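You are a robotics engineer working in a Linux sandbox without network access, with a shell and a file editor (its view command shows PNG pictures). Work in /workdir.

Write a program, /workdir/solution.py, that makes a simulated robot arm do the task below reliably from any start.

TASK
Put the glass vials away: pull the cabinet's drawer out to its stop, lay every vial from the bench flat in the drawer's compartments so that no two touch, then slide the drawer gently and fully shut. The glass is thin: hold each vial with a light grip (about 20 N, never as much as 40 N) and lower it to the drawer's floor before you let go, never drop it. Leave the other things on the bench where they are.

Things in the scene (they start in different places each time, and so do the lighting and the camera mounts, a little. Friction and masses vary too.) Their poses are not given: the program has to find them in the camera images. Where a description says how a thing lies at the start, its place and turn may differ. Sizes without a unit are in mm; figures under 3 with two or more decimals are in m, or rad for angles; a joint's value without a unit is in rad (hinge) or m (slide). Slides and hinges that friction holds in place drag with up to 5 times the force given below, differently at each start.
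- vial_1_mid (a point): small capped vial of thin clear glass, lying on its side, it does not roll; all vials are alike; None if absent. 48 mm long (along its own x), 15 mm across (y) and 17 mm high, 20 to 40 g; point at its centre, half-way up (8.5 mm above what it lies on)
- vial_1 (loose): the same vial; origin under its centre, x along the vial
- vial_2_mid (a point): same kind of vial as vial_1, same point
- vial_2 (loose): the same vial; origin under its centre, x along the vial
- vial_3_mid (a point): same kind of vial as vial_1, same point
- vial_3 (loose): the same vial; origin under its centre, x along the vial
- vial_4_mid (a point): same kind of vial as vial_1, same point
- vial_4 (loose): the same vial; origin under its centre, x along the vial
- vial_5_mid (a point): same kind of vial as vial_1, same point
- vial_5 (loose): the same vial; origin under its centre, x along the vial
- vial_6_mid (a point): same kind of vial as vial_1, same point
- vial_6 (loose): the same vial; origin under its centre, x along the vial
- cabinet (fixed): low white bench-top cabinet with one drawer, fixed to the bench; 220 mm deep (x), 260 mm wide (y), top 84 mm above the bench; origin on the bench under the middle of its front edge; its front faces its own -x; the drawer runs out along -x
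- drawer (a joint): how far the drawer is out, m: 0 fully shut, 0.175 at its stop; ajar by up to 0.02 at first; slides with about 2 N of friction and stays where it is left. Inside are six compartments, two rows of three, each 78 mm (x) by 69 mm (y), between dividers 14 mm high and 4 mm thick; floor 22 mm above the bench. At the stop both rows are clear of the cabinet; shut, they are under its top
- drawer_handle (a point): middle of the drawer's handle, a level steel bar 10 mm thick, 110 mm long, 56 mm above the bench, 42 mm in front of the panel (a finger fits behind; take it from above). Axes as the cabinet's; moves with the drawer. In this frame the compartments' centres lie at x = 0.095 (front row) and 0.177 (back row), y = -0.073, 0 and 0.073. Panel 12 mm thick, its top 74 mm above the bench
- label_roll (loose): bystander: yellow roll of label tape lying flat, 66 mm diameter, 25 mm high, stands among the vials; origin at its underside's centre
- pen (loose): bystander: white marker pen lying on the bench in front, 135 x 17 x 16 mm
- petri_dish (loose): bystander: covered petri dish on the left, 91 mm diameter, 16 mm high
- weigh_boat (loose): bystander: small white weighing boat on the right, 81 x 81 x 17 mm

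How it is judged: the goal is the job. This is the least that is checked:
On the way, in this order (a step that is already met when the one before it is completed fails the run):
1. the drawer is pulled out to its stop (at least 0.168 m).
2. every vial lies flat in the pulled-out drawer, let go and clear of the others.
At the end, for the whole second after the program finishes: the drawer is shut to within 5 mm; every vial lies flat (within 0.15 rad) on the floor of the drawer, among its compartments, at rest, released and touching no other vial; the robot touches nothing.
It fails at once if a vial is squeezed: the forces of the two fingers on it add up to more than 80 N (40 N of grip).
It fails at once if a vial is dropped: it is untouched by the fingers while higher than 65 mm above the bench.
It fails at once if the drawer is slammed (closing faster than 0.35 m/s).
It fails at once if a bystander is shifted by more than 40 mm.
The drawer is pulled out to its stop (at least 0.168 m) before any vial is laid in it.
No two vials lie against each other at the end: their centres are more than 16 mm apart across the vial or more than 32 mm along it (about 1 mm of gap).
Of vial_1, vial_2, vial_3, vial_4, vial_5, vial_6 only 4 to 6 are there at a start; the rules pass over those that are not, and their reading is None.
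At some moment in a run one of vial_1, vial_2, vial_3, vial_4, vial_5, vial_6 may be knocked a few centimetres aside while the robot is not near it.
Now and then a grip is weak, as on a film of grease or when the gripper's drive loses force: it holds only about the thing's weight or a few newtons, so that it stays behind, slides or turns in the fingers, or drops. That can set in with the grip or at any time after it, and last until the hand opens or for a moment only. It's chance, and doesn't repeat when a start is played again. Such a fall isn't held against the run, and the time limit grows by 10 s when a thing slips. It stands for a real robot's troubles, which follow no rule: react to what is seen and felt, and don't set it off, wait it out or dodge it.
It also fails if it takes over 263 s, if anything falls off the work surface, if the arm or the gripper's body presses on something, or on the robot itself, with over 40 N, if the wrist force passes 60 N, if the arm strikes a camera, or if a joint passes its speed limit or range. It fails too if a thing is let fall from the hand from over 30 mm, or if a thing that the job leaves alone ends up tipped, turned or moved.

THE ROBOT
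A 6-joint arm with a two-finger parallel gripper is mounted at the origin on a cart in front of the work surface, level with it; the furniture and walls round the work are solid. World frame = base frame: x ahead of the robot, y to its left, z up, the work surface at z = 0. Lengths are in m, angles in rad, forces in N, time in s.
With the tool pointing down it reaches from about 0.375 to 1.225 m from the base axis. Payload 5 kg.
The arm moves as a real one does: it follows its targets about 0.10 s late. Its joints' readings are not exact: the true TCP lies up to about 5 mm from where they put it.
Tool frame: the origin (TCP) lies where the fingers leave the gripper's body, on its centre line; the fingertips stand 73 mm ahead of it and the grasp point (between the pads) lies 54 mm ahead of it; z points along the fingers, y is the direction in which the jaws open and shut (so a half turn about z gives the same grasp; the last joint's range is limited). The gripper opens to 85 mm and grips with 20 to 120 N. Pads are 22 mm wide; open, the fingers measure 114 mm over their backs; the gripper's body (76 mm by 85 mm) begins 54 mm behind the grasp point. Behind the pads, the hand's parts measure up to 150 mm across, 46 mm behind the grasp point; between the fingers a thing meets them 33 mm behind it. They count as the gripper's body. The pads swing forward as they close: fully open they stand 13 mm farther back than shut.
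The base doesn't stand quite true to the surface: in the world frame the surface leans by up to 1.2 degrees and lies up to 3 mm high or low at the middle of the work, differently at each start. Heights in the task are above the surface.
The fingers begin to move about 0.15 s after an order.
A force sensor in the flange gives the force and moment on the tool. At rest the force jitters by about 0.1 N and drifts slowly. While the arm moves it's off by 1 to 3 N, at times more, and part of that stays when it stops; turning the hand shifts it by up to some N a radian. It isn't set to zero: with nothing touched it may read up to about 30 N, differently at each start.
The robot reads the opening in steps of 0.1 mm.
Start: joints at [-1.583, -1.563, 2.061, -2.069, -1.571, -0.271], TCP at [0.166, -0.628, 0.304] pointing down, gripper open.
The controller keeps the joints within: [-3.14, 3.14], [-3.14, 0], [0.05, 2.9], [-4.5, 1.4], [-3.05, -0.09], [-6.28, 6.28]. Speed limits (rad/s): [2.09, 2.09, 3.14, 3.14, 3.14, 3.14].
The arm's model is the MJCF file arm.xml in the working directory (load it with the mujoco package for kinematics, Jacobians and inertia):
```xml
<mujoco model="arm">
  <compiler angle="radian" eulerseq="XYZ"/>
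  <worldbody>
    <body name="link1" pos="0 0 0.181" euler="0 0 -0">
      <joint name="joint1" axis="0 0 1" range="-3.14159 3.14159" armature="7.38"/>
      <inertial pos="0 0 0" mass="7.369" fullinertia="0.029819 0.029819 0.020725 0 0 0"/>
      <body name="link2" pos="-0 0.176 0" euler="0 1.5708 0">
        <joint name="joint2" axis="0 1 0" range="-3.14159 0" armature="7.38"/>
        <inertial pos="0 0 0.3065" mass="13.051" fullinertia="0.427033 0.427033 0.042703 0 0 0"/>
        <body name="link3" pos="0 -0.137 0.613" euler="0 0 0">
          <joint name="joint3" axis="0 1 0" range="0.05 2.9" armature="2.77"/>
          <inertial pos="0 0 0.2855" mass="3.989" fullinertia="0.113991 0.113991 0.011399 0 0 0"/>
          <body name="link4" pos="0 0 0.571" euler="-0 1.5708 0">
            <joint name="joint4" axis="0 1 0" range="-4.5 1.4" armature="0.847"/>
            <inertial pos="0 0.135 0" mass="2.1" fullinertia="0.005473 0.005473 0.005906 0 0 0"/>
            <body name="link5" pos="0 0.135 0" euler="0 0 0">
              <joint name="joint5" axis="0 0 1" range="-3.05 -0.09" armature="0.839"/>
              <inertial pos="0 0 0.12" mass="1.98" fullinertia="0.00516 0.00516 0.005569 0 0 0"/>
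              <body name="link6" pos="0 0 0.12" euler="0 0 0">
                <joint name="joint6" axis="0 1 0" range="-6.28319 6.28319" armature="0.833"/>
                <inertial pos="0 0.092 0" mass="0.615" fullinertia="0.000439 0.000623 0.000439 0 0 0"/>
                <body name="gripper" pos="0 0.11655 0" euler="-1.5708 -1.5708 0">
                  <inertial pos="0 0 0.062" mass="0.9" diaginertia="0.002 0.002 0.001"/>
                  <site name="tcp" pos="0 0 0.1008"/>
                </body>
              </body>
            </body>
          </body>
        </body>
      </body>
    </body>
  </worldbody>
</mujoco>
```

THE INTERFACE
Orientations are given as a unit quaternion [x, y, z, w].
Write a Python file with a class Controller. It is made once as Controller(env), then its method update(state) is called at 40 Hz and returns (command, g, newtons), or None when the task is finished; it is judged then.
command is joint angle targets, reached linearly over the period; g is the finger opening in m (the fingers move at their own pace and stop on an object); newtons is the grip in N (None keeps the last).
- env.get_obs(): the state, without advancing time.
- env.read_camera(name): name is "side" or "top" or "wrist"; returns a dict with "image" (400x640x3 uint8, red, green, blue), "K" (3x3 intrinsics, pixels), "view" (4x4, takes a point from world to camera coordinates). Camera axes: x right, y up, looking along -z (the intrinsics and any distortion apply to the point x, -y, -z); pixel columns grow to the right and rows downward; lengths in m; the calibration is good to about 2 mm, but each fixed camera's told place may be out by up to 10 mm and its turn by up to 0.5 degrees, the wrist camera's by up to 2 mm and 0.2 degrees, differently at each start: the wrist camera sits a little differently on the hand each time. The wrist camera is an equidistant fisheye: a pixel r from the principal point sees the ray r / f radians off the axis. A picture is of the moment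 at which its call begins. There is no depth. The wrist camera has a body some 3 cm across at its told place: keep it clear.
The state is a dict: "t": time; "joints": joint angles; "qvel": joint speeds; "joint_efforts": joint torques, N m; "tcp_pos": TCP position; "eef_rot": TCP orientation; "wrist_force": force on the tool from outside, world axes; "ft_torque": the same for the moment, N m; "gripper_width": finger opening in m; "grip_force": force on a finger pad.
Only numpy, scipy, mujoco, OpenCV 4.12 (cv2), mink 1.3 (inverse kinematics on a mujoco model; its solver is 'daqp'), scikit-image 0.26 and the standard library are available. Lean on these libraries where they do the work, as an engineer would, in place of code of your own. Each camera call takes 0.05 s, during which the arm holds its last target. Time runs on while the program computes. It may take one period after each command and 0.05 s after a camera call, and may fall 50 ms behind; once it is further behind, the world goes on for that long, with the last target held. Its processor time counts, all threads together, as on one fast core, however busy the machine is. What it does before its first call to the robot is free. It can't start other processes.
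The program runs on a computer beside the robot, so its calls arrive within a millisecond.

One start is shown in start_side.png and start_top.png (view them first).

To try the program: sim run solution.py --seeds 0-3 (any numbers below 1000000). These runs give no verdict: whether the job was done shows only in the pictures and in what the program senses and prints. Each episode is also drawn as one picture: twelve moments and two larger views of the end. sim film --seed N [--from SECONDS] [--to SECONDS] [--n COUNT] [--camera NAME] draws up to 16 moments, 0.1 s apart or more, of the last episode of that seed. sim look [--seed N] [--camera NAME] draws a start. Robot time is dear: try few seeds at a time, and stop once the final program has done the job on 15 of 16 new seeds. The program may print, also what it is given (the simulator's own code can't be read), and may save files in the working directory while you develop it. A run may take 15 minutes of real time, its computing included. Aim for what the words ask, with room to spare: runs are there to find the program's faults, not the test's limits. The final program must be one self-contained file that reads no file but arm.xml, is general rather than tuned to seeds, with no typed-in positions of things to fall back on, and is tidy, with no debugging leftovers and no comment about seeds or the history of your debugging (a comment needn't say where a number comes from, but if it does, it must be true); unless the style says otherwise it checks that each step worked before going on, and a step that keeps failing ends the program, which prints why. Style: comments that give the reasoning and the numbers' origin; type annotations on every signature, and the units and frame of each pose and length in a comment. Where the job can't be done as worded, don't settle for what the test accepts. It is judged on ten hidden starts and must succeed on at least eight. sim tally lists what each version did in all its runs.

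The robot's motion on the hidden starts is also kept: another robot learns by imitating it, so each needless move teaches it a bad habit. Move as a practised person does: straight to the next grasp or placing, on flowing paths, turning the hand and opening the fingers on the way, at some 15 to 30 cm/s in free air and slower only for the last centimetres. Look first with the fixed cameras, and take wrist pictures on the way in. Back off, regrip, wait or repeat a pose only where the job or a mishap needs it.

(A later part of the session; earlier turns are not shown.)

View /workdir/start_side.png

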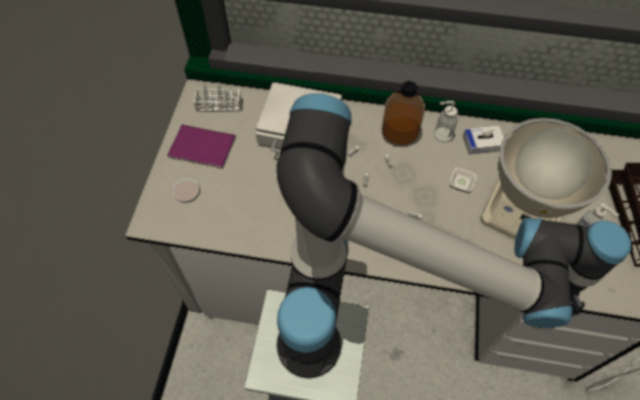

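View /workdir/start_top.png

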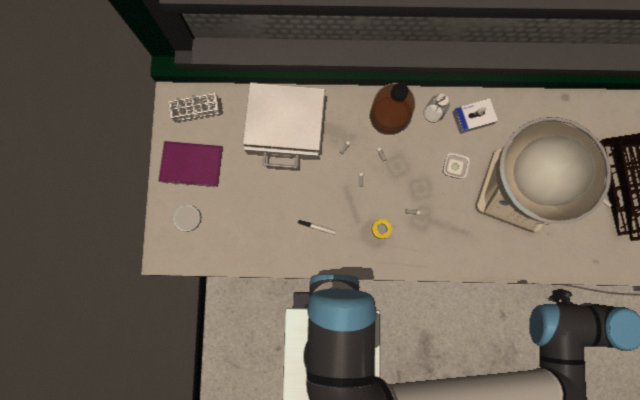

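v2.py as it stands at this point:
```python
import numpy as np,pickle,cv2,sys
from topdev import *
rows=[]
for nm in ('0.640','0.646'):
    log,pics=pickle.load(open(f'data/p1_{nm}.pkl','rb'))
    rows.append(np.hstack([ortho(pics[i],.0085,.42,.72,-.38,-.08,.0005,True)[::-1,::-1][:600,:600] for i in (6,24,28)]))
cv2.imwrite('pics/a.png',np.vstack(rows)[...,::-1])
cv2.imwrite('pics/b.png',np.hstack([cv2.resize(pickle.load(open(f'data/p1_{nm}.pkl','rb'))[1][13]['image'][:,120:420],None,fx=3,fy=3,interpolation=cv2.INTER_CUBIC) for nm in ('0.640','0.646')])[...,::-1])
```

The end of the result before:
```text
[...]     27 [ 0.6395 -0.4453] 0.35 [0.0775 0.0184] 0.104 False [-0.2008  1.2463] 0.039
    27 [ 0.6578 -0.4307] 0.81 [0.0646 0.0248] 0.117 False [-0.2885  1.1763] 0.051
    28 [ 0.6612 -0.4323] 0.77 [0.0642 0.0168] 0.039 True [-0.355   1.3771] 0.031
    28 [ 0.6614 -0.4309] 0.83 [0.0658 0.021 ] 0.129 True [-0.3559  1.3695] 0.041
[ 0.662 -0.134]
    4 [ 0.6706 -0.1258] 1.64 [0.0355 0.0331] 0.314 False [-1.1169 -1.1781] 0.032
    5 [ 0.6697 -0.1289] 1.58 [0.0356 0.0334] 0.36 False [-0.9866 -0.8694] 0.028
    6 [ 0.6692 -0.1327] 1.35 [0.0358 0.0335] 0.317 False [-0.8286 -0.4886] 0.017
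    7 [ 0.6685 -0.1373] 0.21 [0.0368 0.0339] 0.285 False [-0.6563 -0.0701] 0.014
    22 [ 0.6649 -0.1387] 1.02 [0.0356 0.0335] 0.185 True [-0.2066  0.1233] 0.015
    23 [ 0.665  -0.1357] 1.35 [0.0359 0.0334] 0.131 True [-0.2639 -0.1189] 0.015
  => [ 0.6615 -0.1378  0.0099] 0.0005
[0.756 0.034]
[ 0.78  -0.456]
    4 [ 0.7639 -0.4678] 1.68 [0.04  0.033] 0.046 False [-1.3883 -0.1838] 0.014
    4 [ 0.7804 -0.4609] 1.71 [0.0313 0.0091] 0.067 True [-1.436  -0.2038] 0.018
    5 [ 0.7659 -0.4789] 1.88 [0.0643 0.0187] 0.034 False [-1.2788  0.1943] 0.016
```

```bash
cd /workdir; cat > solution.py <<'E'
from __future__ import annotations

from collections import deque
from collections.abc import Callable, Generator
from dataclasses import dataclass, field
from typing import Any

import cv2
import mink
import mujoco
import numpy as np
from scipy.ndimage import maximum_filter1d
from scipy.optimize import least_squares
from scipy.spatial.transform import Rotation

cv2.setNumThreads(1)
Array = np.ndarray
Steps = Generator[None, None, Any]

PERIOD = 0.025
TIP = 0.073
VIAL_LENGTH, VIAL_WIDTH, VIAL_MID = 0.048, 0.015, 0.0085
CABINET_DEPTH, CABINET_HALF, CABINET_TOP = 0.220, 0.130, 0.084
PANEL_THICK, PANEL_TOP = 0.012, 0.074
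HANDLE_X, HANDLE_Z = -0.054, 0.056
TRAVEL, FLOOR = 0.175, 0.022
CELL = 0.002
UP = np.array([0, 0, 1.0, 0])


class Failure(Exception):
    pass


def unit(angle):
    return np.array([np.cos(angle), np.sin(angle)])


def nearest_turn(angle, to, period):
    return to + (angle - to + period / 2) % period - period / 2


class Shot:
    def __init__(self, raw, fisheye):
        self.K, self.view, self.fisheye = np.asarray(raw["K"]), np.asarray(raw["view"]), fisheye
        self.eye = -self.view[:3, :3].T @ self.view[:3, 3]
        rgb = raw["image"].astype(np.float32)
        soft = cv2.GaussianBlur(rgb, (0, 0), 0.7)
        self.shade = np.log(rgb[..., 2] + 20)
        self.tint = np.log((soft[..., 2] + 3) / (soft[..., 0] + 3))
        hand = (soft[..., 0] < 30).astype(np.uint8)
        hand[:235] = 0
        self.blind = cv2.dilate(hand * fisheye, np.ones((5, 5), np.uint8))

    def project(self, points):
        p = (points @ self.view[:3, :3].T + self.view[:3, 3]) * [1, -1, -1]
        if self.fisheye:
            radius = np.maximum(np.hypot(p[..., 0], p[..., 1]), 1e-9)
            scale = np.arctan2(radius, p[..., 2]) / radius
        else:
            scale = 1 / p[..., 2]
        return p[..., :2] * scale[..., None] * self.K[0, 0] + self.K[:2, 2]

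    def sample(self, layer, points):
        pixels = self.project(points).astype(np.float32)
        values = cv2.remap(layer, pixels, None, cv2.INTER_LINEAR)
        return values, cv2.remap(self.blind, pixels, None, cv2.INTER_NEAREST, borderValue=1) > 0


def grid(centre, yaw, half, cell):
    u, v = (np.arange(-round(h / cell), round(h / cell) + 1) * cell for h in half)
    return centre[:2] + u[:, None, None] * unit(yaw) + v[None, :, None] * unit(yaw + np.pi / 2)


def turned(image, angle, back=False):
    rows, cols = image.shape
    matrix = cv2.getRotationMatrix2D(((cols - 1) / 2, (rows - 1) / 2), -np.degrees(angle), 1)
    flags = cv2.INTER_LINEAR | (cv2.WARP_INVERSE_MAP if back else 0)
    return cv2.warpAffine(image, matrix, (cols, rows), flags=flags, borderMode=cv2.BORDER_REPLICATE)


class Bench:
    def __init__(self, middle):
        self.middle = middle
        self.information = np.diag(1 / np.array([0.004, 0.012, 0.012]) ** 2)
        self.evidence = np.zeros(3)
        self.plane = np.zeros(3)

    def add(self, row, value, sigma):
        self.information += np.outer(row, row) / sigma**2
        self.evidence += np.asarray(row) * value / sigma**2
        self.plane = np.linalg.solve(self.information, self.evidence)

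    def add_height(self, xy, z, sigma):
        self.add(np.r_[1, xy - self.middle], z, sigma)

    def height(self, xy):
        return self.plane[0] + (xy[..., :2] - self.middle) @ self.plane[1:]

    def above(self, xy, height):
        return np.concatenate([xy, (self.height(xy) + height)[..., None]], axis=-1)


def cabinet_outline():
    d, w, top, p = CABINET_DEPTH, CABINET_HALF, CABINET_TOP, PANEL_TOP
    end = w - 0.01
    edges = [((0, -end, top), (0, end, top), (1, 0, 0), 0),
             ((d, -end, top), (d, end, top), (-1, 0, 0), 0),
             ((0.01, -w, top), (d - 0.01, -w, top), (0, 1, 0), 0),
             ((0.01, w, top), (d - 0.01, w, top), (0, -1, 0), 0),
             ((-PANEL_THICK, -end, p), (-PANEL_THICK, end, p), (1, 0, 0), 1),
             ((0, -end, p), (0, end, p), (-1, 0, 0), 1)]
    rows = np.array([[*point, *inward, moves] for a, b, inward, moves in edges for point in np.linspace(a, b, 24)])
    return rows[:, :3], rows[:, 3:6], rows[:, 6] > 0


EDGE, INWARD, ON_DRAWER = cabinet_outline()


def cabinet_to_world(pose, local):
    x, y, z, yaw, slope_x, slope_y = pose[:6]
    u, v, h = np.moveaxis(np.asarray(local, float), -1, 0)
    dx, dy = u * np.cos(yaw) - v * np.sin(yaw), u * np.sin(yaw) + v * np.cos(yaw)
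    return np.stack([x + dx - slope_x * h, y + dy - slope_y * h, z + h + slope_x * dx + slope_y * dy], -1)


def outline_at(out):
    return EDGE - np.outer(ON_DRAWER, [out, 0, 0])


class Cabinet:
    SIGMA = np.array([0.02, 0.02, 0.008, 0.03, 0.012, 0.012, 0.01])

    def __init__(self, top):
        cell, best = 0.003, -np.inf
        xy = grid(np.array([0.75, 0.0]), 0, (0.5, 0.5), cell)
        shade, _ = top.sample(top.shade, np.dstack([xy, np.full(xy.shape[:2], CABINET_TOP)]))
        a, b = round(CABINET_DEPTH / 2 / cell), round(CABINET_HALF / cell)
        for yaw in np.arange(-0.5, 0.51, 0.025):
            image = turned(shade, yaw)
            along = cv2.blur(np.clip(cv2.Sobel(image, -1, 0, 1, scale=0.25), -0.15, 0.15), (2 * b, 1))
            across = cv2.blur(np.clip(cv2.Sobel(image, -1, 1, 0, scale=0.25), -0.15, 0.15), (1, 2 * a))
            sides = np.stack([along[:-2 * a, b:-b], -along[2 * a:, b:-b], across[a:-a, :-2 * b], -across[a:-a, 2 * b:]])
            score = sides.min(0) + sides.mean(0)
            i, j = np.unravel_index(score.argmax(), score.shape)
            if score[i, j] > best:
                best = score[i, j]
                centre = grid(np.array([0.75, 0.0]), yaw, (0.5, 0.5), cell)[i + a, j + b]
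                self.pose = np.r_[centre - CABINET_DEPTH / 2 * unit(yaw), 0, yaw, 0, 0, 0]
        if best < 0.1:
            raise Failure("the top camera shows no cabinet")
        offsets = np.arange(-0.026, 0.0041, 0.001)
        steps, _ = self.edge_steps(top, offsets)
        self.pose[6] = -offsets[steps[ON_DRAWER & (INWARD[:, 0] > 0)].sum(0).argmax()]
        self.prior = self.pose.copy()
        self.views = []

    @property
    def yaw(self):
        return float(self.pose[3])

    @property
    def out(self):
        return float(self.pose[6])

    def on_drawer(self, local):
        return cabinet_to_world(self.pose, np.asarray(local) - [self.out, 0, 0])

    def edge_steps(self, shot, offsets):
        points = cabinet_to_world(self.pose, outline_at(self.out)[:, None] + offsets[None, :, None] * INWARD[:, None])
        shade, blind = shot.sample(shot.shade, points)
        steps = np.gradient(cv2.GaussianBlur(shade, (7, 1), 1.2), axis=1)
        steps[maximum_filter1d(blind, 7, axis=1)] = 0
        return steps, points

    def refine(self, shot):
        if not self.views:
            offsets = np.arange(-0.025, 0.0251, 0.001)
            steps = maximum_filter1d(np.clip(self.edge_steps(shot, offsets)[0], 0, 0.08), 3, axis=1)
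            for axis in (0, 1):
                votes = steps[INWARD[:, axis] > 0].sum(0) + steps[INWARD[:, axis] < 0].sum(0)[::-1]
                self.pose[:2] += offsets[votes.argmax()] * unit(self.yaw + axis * np.pi / 2)
        for reach in (0.006, 0.004):
            offsets = np.arange(-reach, reach + 1e-6, 0.0005)
            steps, points = self.edge_steps(shot, offsets)
            rows, peak = np.arange(len(steps)), steps.argmax(1)
            seen = (steps[rows, peak] > 0.02) & (peak > 0) & (peak < len(offsets) - 1)
            pixels = shot.project(points[rows, peak])
            ahead = cabinet_to_world(self.pose, outline_at(self.out) + offsets[peak, None] * INWARD + 0.002 * np.cross(INWARD, [0, 0, 1]))
            normal = (shot.project(ahead) - pixels)[:, ::-1] * [1, -1]
            view = (shot, seen, pixels, normal / np.linalg.norm(normal, axis=1, keepdims=True))

            def misfit(pose):
                outline = cabinet_to_world(pose, outline_at(pose[6]))
                errors = [((s.project(outline) - p) * n).sum(1)[ok] for s, ok, p, n in [*self.views, view]]
                return np.concatenate([*errors, (pose - self.prior) / self.SIGMA])

            self.pose = least_squares(misfit, self.pose, loss="soft_l1", f_scale=0.7, x_scale=self.SIGMA, max_nfev=6).x
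            yield
        self.views.append(view)


@dataclass
class Sighting:
    centre: Array
    yaw: float
    slant: Array
    size: Array


def outline_bar(shot, layer, centre, yaw, lift):
    for _ in range(3):
        xy = grid(centre, yaw, (0.036, 0.018), 0.001)
        image, blind = shot.sample(layer, lift(xy))
        rim = ~blind
        rim[4:-4, 4:-4] = False
        if not rim.any():
            return None
        ground = np.median(image[rim])
        contrast = np.median(image[20:-20, 14:-14]) - ground
        if contrast <= 0:
            return None
        weight = np.clip(((image - ground) / contrast - 0.25) / 0.3, 0, 1) * ~blind
        _, labels = cv2.connectedComponents((weight > 0).astype(np.uint8), connectivity=4)
        weight *= labels == labels[36, 18]
        if weight.sum() < 100:
            return None
        points = xy.reshape(-1, 2)
        centre = np.average(points, axis=0, weights=weight.ravel())
        spread, axes = np.linalg.eigh(np.cov(points.T, aweights=weight.ravel()))
        yaw = np.arctan2(axes[1, 1], axes[0, 1])
    length, width = np.sqrt(12 * spread[::-1])
    cut_off = (cv2.dilate(weight, np.ones((3, 3), np.uint8))[blind] > 0).any()
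    if cut_off or not (0.041 < length < 0.058 and 0.009 < width < 0.021):
        return None
    point = lift(centre)
    return Sighting(point, yaw, (shot.eye - point)[:2] / (shot.eye - point)[2], np.array([length, width]))


def find_vials(shot, centre, half, lift):
    xy = grid(centre, 0, (half, half), CELL)
    image, blind = shot.sample(shot.tint, lift(xy))
    if blind.all():
        return []
    image[blind] = np.median(image[~blind])
    scores, yaws = [], np.arange(12) * np.pi / 12
    for yaw in yaws:
        mean = cv2.blur(turned(image, yaw), (5, 9))
        inside = np.min([np.roll(mean, shift, 0) for shift in (-6, 0, 6)], 0)
        around = np.max([np.roll(mean, shift, (0, 1)) for shift in ((6, 8), (-6, 8), (6, -8), (-6, -8), (19, 0), (-19, 0))], 0)
        scores.append(turned(inside - around, yaw, back=True))
        if image.size * len(scores) % 200_000 < image.size:
            yield
    best = np.max(scores, 0) * ~blind
    found = []
    for n, (i, j) in enumerate(np.argwhere((best == cv2.dilate(best, np.ones((13, 13), np.uint8))) & (best > 0.015))):
        sighting = outline_bar(shot, shot.tint, xy[i, j], yaws[np.argmax([s[i, j] for s in scores])], lift)
        if sighting and all(np.linalg.norm(sighting.centre - other.centre) > 0.01 for other in found):
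            found.append(sighting)
        if n % 3 == 2:
            yield
    return found


@dataclass(eq=False)
class Vial:
    xy: Array
    yaw: float
    sightings: list = field(default_factory=list)


@dataclass
class Stroke:
    delta: Array
    start: float
    ramp: float
    duration: float

    @property
    def end(self):
        return self.start + self.duration

    def share(self, t):
        def run(s):
            if s <= 0:
                return 0.0
            if s >= self.ramp:
                return s - self.ramp / 2
            return s / 2 - self.ramp / (2 * np.pi) * np.sin(np.pi * s / self.ramp)
        span = self.duration - self.ramp
        return (run(t - self.start) - run(t - self.start - span)) / span


def stroke(delta, start, speed=0.27, ramp=0.5, turn_rate=1.5):
    span = max(np.linalg.norm(delta[:3]) / speed, abs(delta[3]) / turn_rate, ramp)
    return Stroke(np.array(delta, float), start, ramp, span + ramp)


class Controller:
    def __init__(self, env):
        self.env = env
        self.arm = mink.Configuration(mujoco.MjModel.from_xml_path("arm.xml"))
        self.reach = mink.FrameTask("tcp", "site", position_cost=1.0, orientation_cost=1.0)
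        self.state = env.get_obs()
        self.arm.update(np.array(self.state["joints"]))
        self.origin = np.zeros(4)
        self.strokes = []
        self.now = 0.0
        self.origin = self.hand()
        self.opening, self.grip = 0.085, 20.0
        self.forces = deque(maxlen=8)
        self.lead = 0.0
        self.job = self.run()

    def update(self, state):
        self.now += min(max(state["t"] - self.state["t"], PERIOD), 3 * PERIOD)
        self.state = state
        self.forces.append(np.array(state["wrist_force"]))
        try:
            next(self.job)
        except StopIteration:
            return None
        except Failure as failure:
            print(f"Stopped: {failure}")
            return None
        x, y, z, yaw = self.planned(self.now + self.lead)
        c, s = np.cos(yaw), np.sin(yaw)
        down = mink.SO3.from_matrix(np.array([[c, s, 0], [s, -c, 0], [0, 0, -1.0]]))
        self.reach.set_target(mink.SE3.from_rotation_and_translation(down, np.array([x, y, z + TIP])))
        for _ in range(2):
            self.arm.integrate_inplace(mink.solve_ik(self.arm, [self.reach], 1.0, "daqp", 1e-8), 1.0)
        return self.arm.q.copy(), self.opening, self.grip

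    def planned(self, t):
        return self.origin + sum(s.delta * s.share(t) for s in self.strokes)

    def goal(self):
        return self.origin + sum(s.delta for s in self.strokes)

    def hand(self):
        axes = Rotation.from_quat(self.state["eef_rot"]).as_matrix()
        yaw = nearest_turn(np.arctan2(axes[1, 0], axes[0, 0]), self.planned(self.now)[3], 2 * np.pi)
        return np.r_[self.state["tcp_pos"] + TIP * axes[:, 2], yaw]

    def add(self, delta, start=None, **pace):
        for old in [s for s in self.strokes if s.end < self.now]:
            self.origin = self.origin + old.delta
        self.strokes = [s for s in self.strokes if s.end >= self.now]
        self.strokes.append(stroke(delta, self.now if start is None else max(start, self.now), **pace))
        return self.strokes[-1]

    def halt(self):
        self.origin, self.strokes = self.hand(), []

    def until(self, t):
        while self.now < t:
            yield

    def settle(self):
        yield from self.until(max([s.end for s in self.strokes], default=0))

    def look(self, camera="wrist"):
        self.lead = PERIOD
        yield
        self.lead = 0.0
        shot = Shot(self.env.read_camera(camera), camera == "wrist")
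        yield
        return shot

    def force(self, count=8):
        return np.mean(list(self.forces)[-count:], axis=0)

    def steer(self, target, axes):
        error = (target - self.goal()) * axes
        self.add(error, ramp=float(np.clip(2.0 * np.sqrt(np.linalg.norm(error[:3]) + 0.03 * abs(error[3])), 0.15, 0.4)), speed=0.15)

    def close_on(self, grip):
        self.opening, self.grip = 0.0, grip
        start, widths = self.now, deque(maxlen=4)
        while self.now < start + 1.5:
            yield
            widths.append(self.state["gripper_width"])
            if self.now > start + 0.3 and np.ptp(widths) < 0.0003:
                break
        return self.state["gripper_width"]

    def release(self, opening):
        self.opening = opening
        start = self.now
        while self.now < start + 1.0 and self.state["gripper_width"] < opening - 0.003:
            yield

    def travel(self, target, over, clear_from, clear_to):
        here = self.goal()
        start = self.now
        if over - here[2] > 0.002:
            lift = self.add(UP * (over - here[2]), speed=0.2, ramp=0.35)
            while start < lift.end and here[2] + lift.delta[2] * lift.share(start + 0.12) < clear_from:
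                start += PERIOD
        across = self.add((target - here) * [1, 1, 0, 1], start)
        down = stroke(UP * (target[2] - self.goal()[2]), 0, speed=0.2, ramp=0.4)
        lead = 0.0
        while lead < down.duration and self.goal()[2] + down.delta[2] * down.share(lead) > clear_to:
            lead += PERIOD
        down.start = max(across.end - 0.15 - lead, start)
        self.strokes.append(down)
        return across, down

    def slide_drawer(self, to):
        cabinet = self.cabinet
        distance = to - cabinet.out
        way = (cabinet.on_drawer([0, 0, 0]) - cabinet.on_drawer([1, 0, 0])) * np.sign(distance)
        rest, begin = self.force(), self.hand()
        fast = self.add(np.r_[way * max(abs(distance) - 0.008, 0), 0], speed=0.15, ramp=0.4)
        creep = self.add(np.r_[way * 0.018, 0], fast.end - 0.25, speed=0.015, ramp=0.2)
        drag, stopped = [], False
        while self.now < creep.end + 0.1 and not stopped:
            yield
            load = self.force(2) - rest
            against = -load @ way
            side = load + against * way
            size = np.linalg.norm(side)
            self.origin[:3] += side / max(size, 1e-6) * max(size - 3, 0) * 0.0002 * PERIOD
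            if fast.start + 0.3 < self.now < fast.end:
                drag.append(against)
            stopped = against > (25 if self.now < fast.end else np.median(drag) + 8)
        moved = (self.hand() - begin)[:3] @ way
        self.halt()
        print("slide", distance, moved, stopped, np.median(drag))
        cabinet.pose[6] = to

    def handle_pose(self):
        return np.r_[self.cabinet.on_drawer([HANDLE_X, 0, HANDLE_Z - 0.014]), nearest_turn(self.cabinet.yaw + np.pi / 2, self.goal()[3], np.pi)]

    def lower(self, z, touch):
        rest = self.force()
        margin = 0.006 if touch else 0.0
        fast = self.add(UP * (z + margin - self.goal()[2]), speed=0.1, ramp=0.3)
        end = fast.end + 0.1
        if touch:
            end = self.add(-UP * 0.018, fast.end - 0.2, speed=0.015, ramp=0.15).end
        while self.now < end:
            yield
            if self.force(2)[2] - rest[2] > (6 if self.now < fast.end else 3.5):
                self.halt()
                return True
        return False

    def run(self):
        top = yield from self.look("top")
        cabinet = self.cabinet = Cabinet(top)
        bench = self.bench = Bench(np.array([0.55, -0.05]))
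        lift = lambda xy: bench.above(xy, VIAL_MID)
        found = yield from find_vials(top, np.array([0.55, -0.1]), 0.42, lift)
        vials = [Vial(s.centre[:2], s.yaw) for s in found]
        print(cabinet.pose, [v.xy for v in vials])
        self.opening = 0.034
        target = self.handle_pose()
        across, down = self.travel(np.r_[target[:2], 0.105, target[3]], 0, 0, 0.14)
        for before in (0.85, 0.5, 0.15):
            yield from self.until(across.end - before)
            shot = yield from self.look()
            yield from cabinet.refine(shot)
            self.steer(self.handle_pose(), [1, 1, 0, 1])
            print(self.now, cabinet.pose)
        bench.add_height(cabinet.pose[:2], cabinet.pose[2], 0.0015)
        bench.add([0, 1, 0], cabinet.pose[4], 0.006)
        bench.add([0, 0, 1], cabinet.pose[5], 0.006)
        print("hit", (yield from self.lower(self.handle_pose()[2], False)))
        print("width", (yield from self.close_on(30)))
        yield from self.slide_drawer(TRAVEL)
        yield from self.release(0.032)
        slots = [(x + HANDLE_X, y) for y in (0.073, 0, -0.073) for x in (0.177, 0.095)]
        floor_error = 0.0
        for slot in slots:
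            if not vials:
                break
            vial = min(vials, key=lambda v: np.linalg.norm(v.xy - self.goal()[:2]))
            vials.remove(vial)
            self.opening = 0.032
            inward = nearest_turn(np.arctan2(-vial.xy[1], -vial.xy[0]), self.goal()[3], 2 * np.pi)
            heading = nearest_turn(vial.yaw, inward, np.pi)
            ground = cabinet.pose[2]
            across, down = self.travel(np.r_[bench.above(vial.xy, 0.045), heading], ground + 0.105, ground + 0.08, ground + 0.08)
            for before in (0.9, 0.5, 0.1):
                yield from self.until(across.end - before)
                shot = yield from self.look()
                found = yield from find_vials(shot, vial.xy, 0.09, lift)
                found = [s for s in found if all(np.linalg.norm(s.centre[:2] - v.xy) > 0.025 for v in vials)]
                if found:
                    seen = min(found, key=lambda s: np.linalg.norm(s.centre[:2] - vial.xy))
                    vial.sightings.append(seen)
                    if len(vial.sightings) > 1:
                        rows = np.vstack([np.c_[np.eye(2), -s.slant] for s in vial.sightings])
                        values = np.concatenate([s.centre[:2] - s.slant * s.centre[2] for s in vial.sightings])
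                        point = np.linalg.lstsq(rows, values)[0]
                        sigma = 0.0007 * np.sqrt(np.linalg.inv(rows.T @ rows)[2, 2])
                        print("  tri", point[2] - VIAL_MID, bench.height(point), sigma)
                        if before == 0.1:
                            bench.add_height(point[:2], point[2] - VIAL_MID - 0.001, np.hypot(sigma, 0.0015))
                    vial.xy = seen.centre[:2] + seen.slant * (bench.height(seen.centre) + VIAL_MID - seen.centre[2])
                    heading = nearest_turn(seen.yaw, heading, np.pi)
                    self.steer(np.r_[vial.xy, 0, heading], [1, 1, 0, 1])
                    print(f"  {self.now:.2f} seen", vial.xy, heading, seen.slant, seen.size)
            print("hit", (yield from self.lower(bench.height(vial.xy) + 0.004, False)))
            held = self.hand()[2] - bench.height(vial.xy)
            print("width", (yield from self.close_on(20)), self.state["grip_force"])
            target = cabinet.on_drawer([*slot, FLOOR])
            heading = nearest_turn(cabinet.yaw + np.pi, heading, 2 * np.pi)
            across, down = self.travel(np.r_[target + [0, 0, 0.04], heading], ground + 0.10, bench.height(vial.xy) + 0.04, ground + 0.08)
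            yield from self.until(across.end - 0.4)
            yield from self.look()
            yield from self.until(down.end - 0.4)
            print("touch", (yield from self.lower(target[2] + held + floor_error, True)), self.hand()[2] - target[2] - held)
            yield from self.release(0.026)
            yield from self.look()
        self.opening = 0.034
        target = self.handle_pose()
        across, down = self.travel(np.r_[target[:2], ground + 0.09, target[3]], ground + 0.11, ground + 0.085, ground + 0.08)
        for before in (1.2, 0.85, 0.5, 0.15):
            yield from self.until(across.end - before)
            shot = yield from self.look()
        yield from self.look("top")
        print("hit", (yield from self.lower(self.handle_pose()[2], False)))
        print("width", (yield from self.close_on(30)))
        yield from self.slide_drawer(0)
        yield from self.release(0.032)
        self.add(UP * 0.08)
        yield from self.settle()
        yield from self.look()
E
cat > rec.txt <<'E'


import pickle as _pk, time as _tm
np.set_printoptions(precision=4, suppress=True, linewidth=200)
_Base = Controller
class _Env:
    def __init__(s, env, owner): s.e, s.o = env, owner
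    def get_obs(s): return s.e.get_obs()
    def read_camera(s, n):
        c = s.e.read_camera(n); s.o._pics.append(dict(c, name=n, st=s.o.state)); return c
class Controller(_Base):
    def __init__(s, env):
        s._pics, s._log = [], []
        super().__init__(_Env(env, s))
    def update(s, st):
        try: r = super().update(st)
        except Exception:
            import traceback; traceback.print_exc(); r = None
        s._log.append((st, s.planned(s.now), s.opening, s.now))
        if r is None:
            nm = f"data/r_{s.cabinet.prior[0]:.3f}_{s.cabinet.prior[1]:.3f}.pkl"; print(nm)
            _pk.dump((s._log, s._pics, s.cabinet.pose), open(nm, 'wb'))
        return r
E
cat > go.sh <<'E'
cat solution.py rec.txt > dev.py; sim run dev.py --seeds $1
E
sh go.sh 1
```

```text
seed 1: stopped at 11.76 s: the force at the wrist passed 60 N (11.76 s, 0.07 s of it while the program computed)
  peaks (forces smoothed over 0.04 s; joint_speed as a share of its limit): {'wrist_N': 66.53, 'joint_speed': 0.38}
  printed:
    [0.6396 0.2351 0.     0.15   0.     0.     0.006 ] [array([ 0.4208, -0.0973]), array([ 0.4453, -0.3672]), array([ 0.5207, -0.2962]), array([ 0.5292, -0.2032]), array([ 0.6075, -0.0913]), array([ 0.6204, -0.2699])]
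    4.275000000000004 [ 0.6468  0.218   0.0005  0.1319  0.0049 -0.0066  0.0056]
    4.625000000000008 [ 0.6533  0.2213 -0.0095  0.1313  0.024  -0.0053  0.0064]
    4.975000000000011 [ 0.6514  0.2213 -0.0085  0.1352  0.0024 -0.0019  0.0064]
    hit False
    width 0.008954
    slide 0.16860818551294993 0.17190009057085176 True 13.37159102164493
      10.63 seen [ 0.4322 -0.1158] -2.60683410129495 [-0.188   0.1525] [0.0512 0.0149]
    hit True
seed 1 drawn, picture: /workdir/pics/film_11_1.png
1 run
```

```bash
cd /workdir; sim film --seed 1 --from 5.5 --to 11.8 --n 12 --camera wrist
```

View /workdir/pics/film_11_1.png

```text
picture: /workdir/pics/part_0_1.png
```

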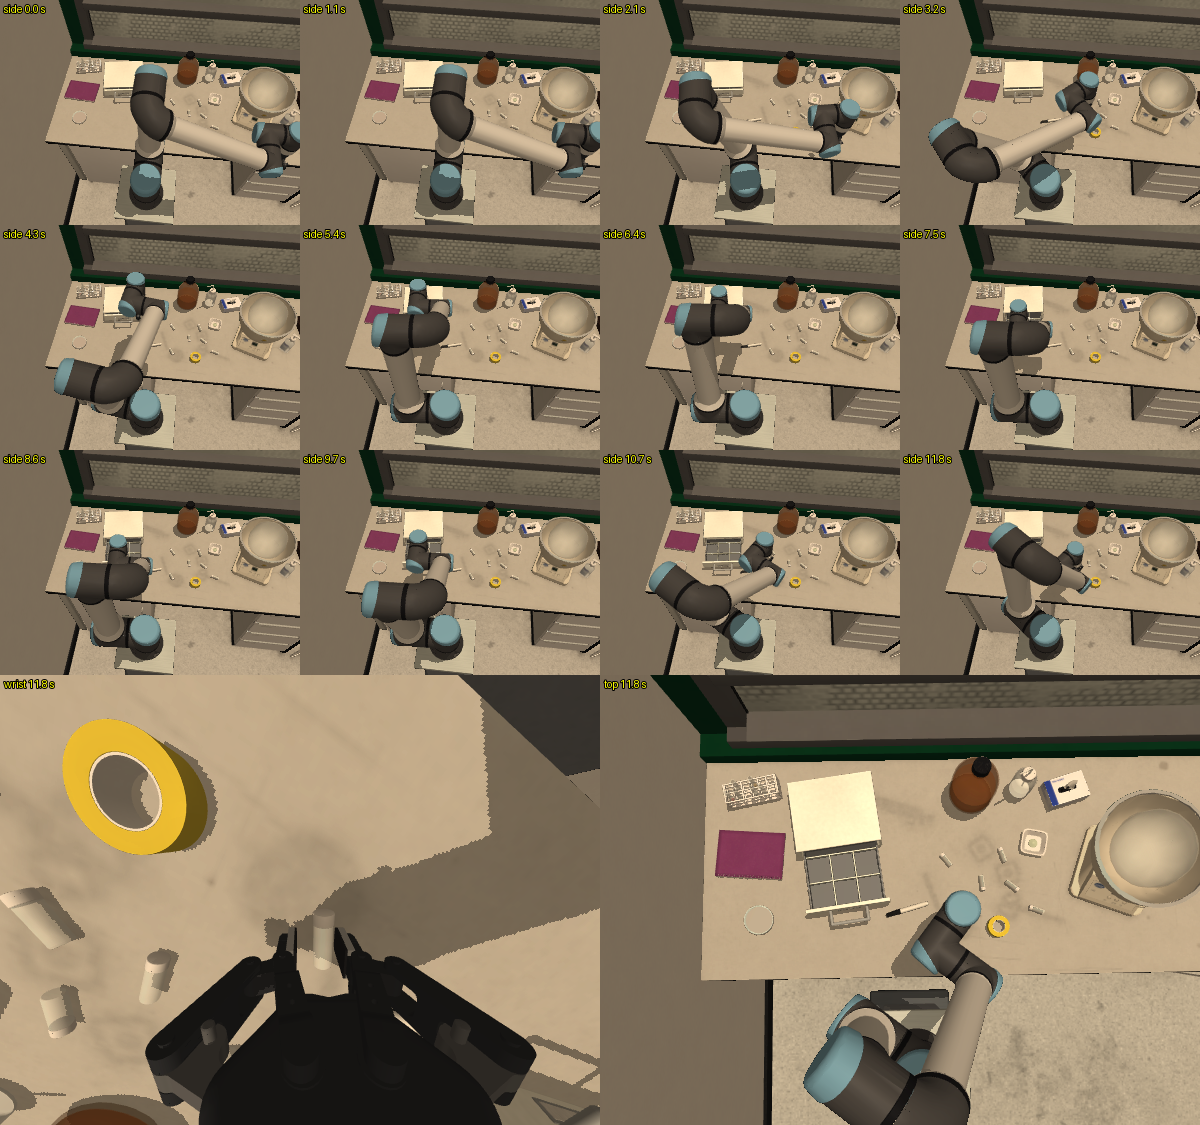

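```bash
cd /workdir; cat > rec.txt <<'E'


import pickle as _pk, os as _os
np.set_printoptions(precision=4, suppress=True, linewidth=200)
_Base = Controller
class _Env:
    def __init__(s, env, owner): s.e, s.o = env, owner
    def get_obs(s): return s.e.get_obs()
    def read_camera(s, n):
        c = s.e.read_camera(n); _pk.dump(('pic', dict(c, name=n, st=s.o.state)), s.o._f); return c
class Controller(_Base):
    def __init__(s, env):
        import time
        nm = f"data/r{int(time.time())%100000}_{_os.getpid()%1000}.pkl"; print(nm)
        s._f = open(nm, 'wb', buffering=0)
        super().__init__(_Env(env, s))
    def update(s, st):
        try: r = super().update(st)
        except Exception:
            import traceback; print(traceback.format_exc()); r = None
        _pk.dump(('log', (st, s.planned(s.now), s.opening, s.now, s.cabinet.pose.copy() if hasattr(s, 'cabinet') else None)), s._f)
        return r
E
cat > ld.py <<'E'
import pickle,numpy as np,cv2,glob,os
np.set_printoptions(precision=4,suppress=True,linewidth=200)
def load(nm=None):
    nm=nm or max(glob.glob('data/r*.pkl'),key=os.path.getmtime)
    if '/' not in nm: nm=glob.glob(f'data/{nm}*')[0]
    f=open(nm,'rb');log,pics=[],[]
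    while 1:
        try:k,v=pickle.load(f)
        except Exception:break
        (log if k=='log' else pics).append(v)
    return log,pics
def sheet(pics,out='pics/a.png',cols=3,sc=1):
    ims=[cv2.putText(p['image'].copy(),f"{p['st']['t']:.2f}",(5,20),0,.7,(255,0,0),2) for p in pics]
    while len(ims)%cols: ims.append(ims[0]*0)
    cv2.imwrite(out,cv2.resize(np.vstack([np.hstack(ims[i:i+cols]) for i in range(0,len(ims),cols)])[...,::-1],None,fx=sc,fy=sc,interpolation=cv2.INTER_AREA))
def dump(log,a,b,step=1):
    for st,p,g,*_ in [l for l in log if a<=l[0]['t']<=b][::step]:
        print(f"{st['t']:.3f}",p,st['tcp_pos']-[0,0,.073],st['wrist_force'].round(1),round(st['gripper_width'],4),round(st['grip_force'],1))
E
python - <<'E'
s=open('/workdir/solution.py').read()
s=s.replace('''print("hit", (yield from self.lower(bench.height(vial.xy) + 0.004, False)))
''','''print("hit", (yield from self.lower(bench.height(vial.xy) + 0.006, True)), self.now, self.hand()[2], bench.height(vial.xy))
            bench.add_height(vial.xy, self.hand()[2], 0.0007)
            self.add(UP * 0.003, ramp=0.12)
            yield from self.until(self.now + 0.1)
''').replace("-UP * 0.018","-UP * 0.024")
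open('/workdir/solution.py','w').write(s)
E
sh go.sh 1
```

```text
seed 1: ran (62.98 s)
  peaks (forces smoothed over 0.04 s; joint_speed as a share of its limit): {'wrist_N': 51.72, 'joint_speed': 0.61}
  printed:
    data/r23288_394.pkl
    [0.6396 0.2351 0.     0.15   0.     0.     0.006 ] [array([ 0.4208, -0.0973]), array([ 0.4453, -0.3672]), array([ 0.5207, -0.2962]), array([ 0.5292, -0.2032]), array([ 0.6075, -0.0913]), array([ 0.6204, -0.2699])]
    4.225000000000003 [ 0.6456  0.2186  0.0012  0.1345 -0.0042 -0.0004  0.0054]
    4.575000000000007 [ 0.6505  0.2219 -0.0079  0.1363 -0.0014  0.0044  0.0061]
    4.9250000000000105 [ 0.6507  0.2214 -0.008   0.136  -0.0025  0.0007  0.0063]
    hit False
    width 0.008954
    slide 0.16872771643208892 0.17163744569249967 True 14.901061003957018
      10.53 seen [ 0.4324 -0.1156] -2.6007642726584073 [-0.1889  0.1516] [0.0508 0.0147]
      tri 0.0034239771140346306 -0.005640235914597322 0.002796783444882249
      10.95 seen [ 0.4321 -0.1129] -2.594715502638604 [-0.2967 -0.1856] [0.0524 0.015 ]
    hit True 12.175000000000107 -0.00032840857702040593 -0.0028369349339175775
    width 0.014278 24.65223491191864
    touch True 0.006810065451879097
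      17.25 seen [ 0.619  -0.1165] -2.4832313163858637 [-0.3706  0.7473] [0.049 0.012]
      tri 0.006352670376506157 -0.002183028869678028 0.0018203144457438138
      17.65 seen [ 0.6185 -0.1119] -2.4771859814992823 [-0.3066  0.2072] [0.0494 0.0132]
      tri 0.004652381939470797 -0.002174374729574252 0.0009587546453048875
      18.08 seen [ 0.6164 -0.1101] -2.5048057025789023 [-0.2409 -0.2766] [0.0507 0.0141]
    hit True 19.65000000000015 -0.00328054105750597 -0.0007443378127696813
    width 0.014278 24.836489260196686
    touch True 0.008744634546311046
      24.98 seen [ 0.5405 -0.2252] -3.059303254190348 [-0.4055  0.8131] [0.0508 0.02  ]
      tri 0.0018024426143896446 -0.0005816711147825554 0.002038151979681623
      25.40 seen [ 0.5396 -0.2241] -3.043504340747969 [-0.3726  0.3285] [0.0505 0.014 ]
      tri 0.002752967441019806 -0.0005864053049869776 0.0010844585514153177
      25.80 seen [ 0.5406 -0.2221] -3.0448030243866513 [-0.3687 -0.0983] [0.0497 0.0141]
    hit True 27.32500000000015 -0.0019642242611024596 -0.00032674372528133217
    width 0.014399 23.840988278388977
    touch True 0.0076805186862760385
      33.28 seen [ 0.6282 -0.2901] -2.8247778762432056 [-0.3566  0.3298] [0.0498 0.016 ]
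    hit True 35.22500000000015 -0.003293605426161375 -0.0013666482476532554
    width 0.014399 23.942930996418
    touch True 0.008543065980731035
      41.00 seen [ 0.4884 -0.264 ] -2.2541661946647253 [-0.1001  0.4746] [0.0503 0.0146]
      tri 0.007021181209197043 -0.0008377642059501438 0.0019712914066626207
      41.40 seen [ 0.4885 -0.26  ] -2.2400174891542544 [-0.0711 -0.0268] [0.0493 0.0143]
      tri 0.0072664711605116075 -0.0008368736165774264 0.0012084546070517377
      41.83 seen [ 0.4887 -0.2575] -2.2225095806572557 [-0.1611 -0.3315] [0.0512 0.0148]
    hit True 43.27500000000015 -0.0009514210106761761 -0.00044737032623117434
    width 0.014278 24.871973991394043
    touch True 0.007251380224672317
      49.70 seen [ 0.4456 -0.3898] -5.083367642270903 [0.0689 0.5056] [0.0505 0.0143]
    hit True 51.15000000000015 0.0001387412695763729 0.0006174977785791116
    width 0.014278 24.97745633125305
    touch True 0.008331869085259975
    hit False
    width 0.008954
    slide -0.175 0.17135957322379178 True 14.605124703276168
seed 1 drawn, picture: /workdir/pics/film_12_1.png
1 run
```

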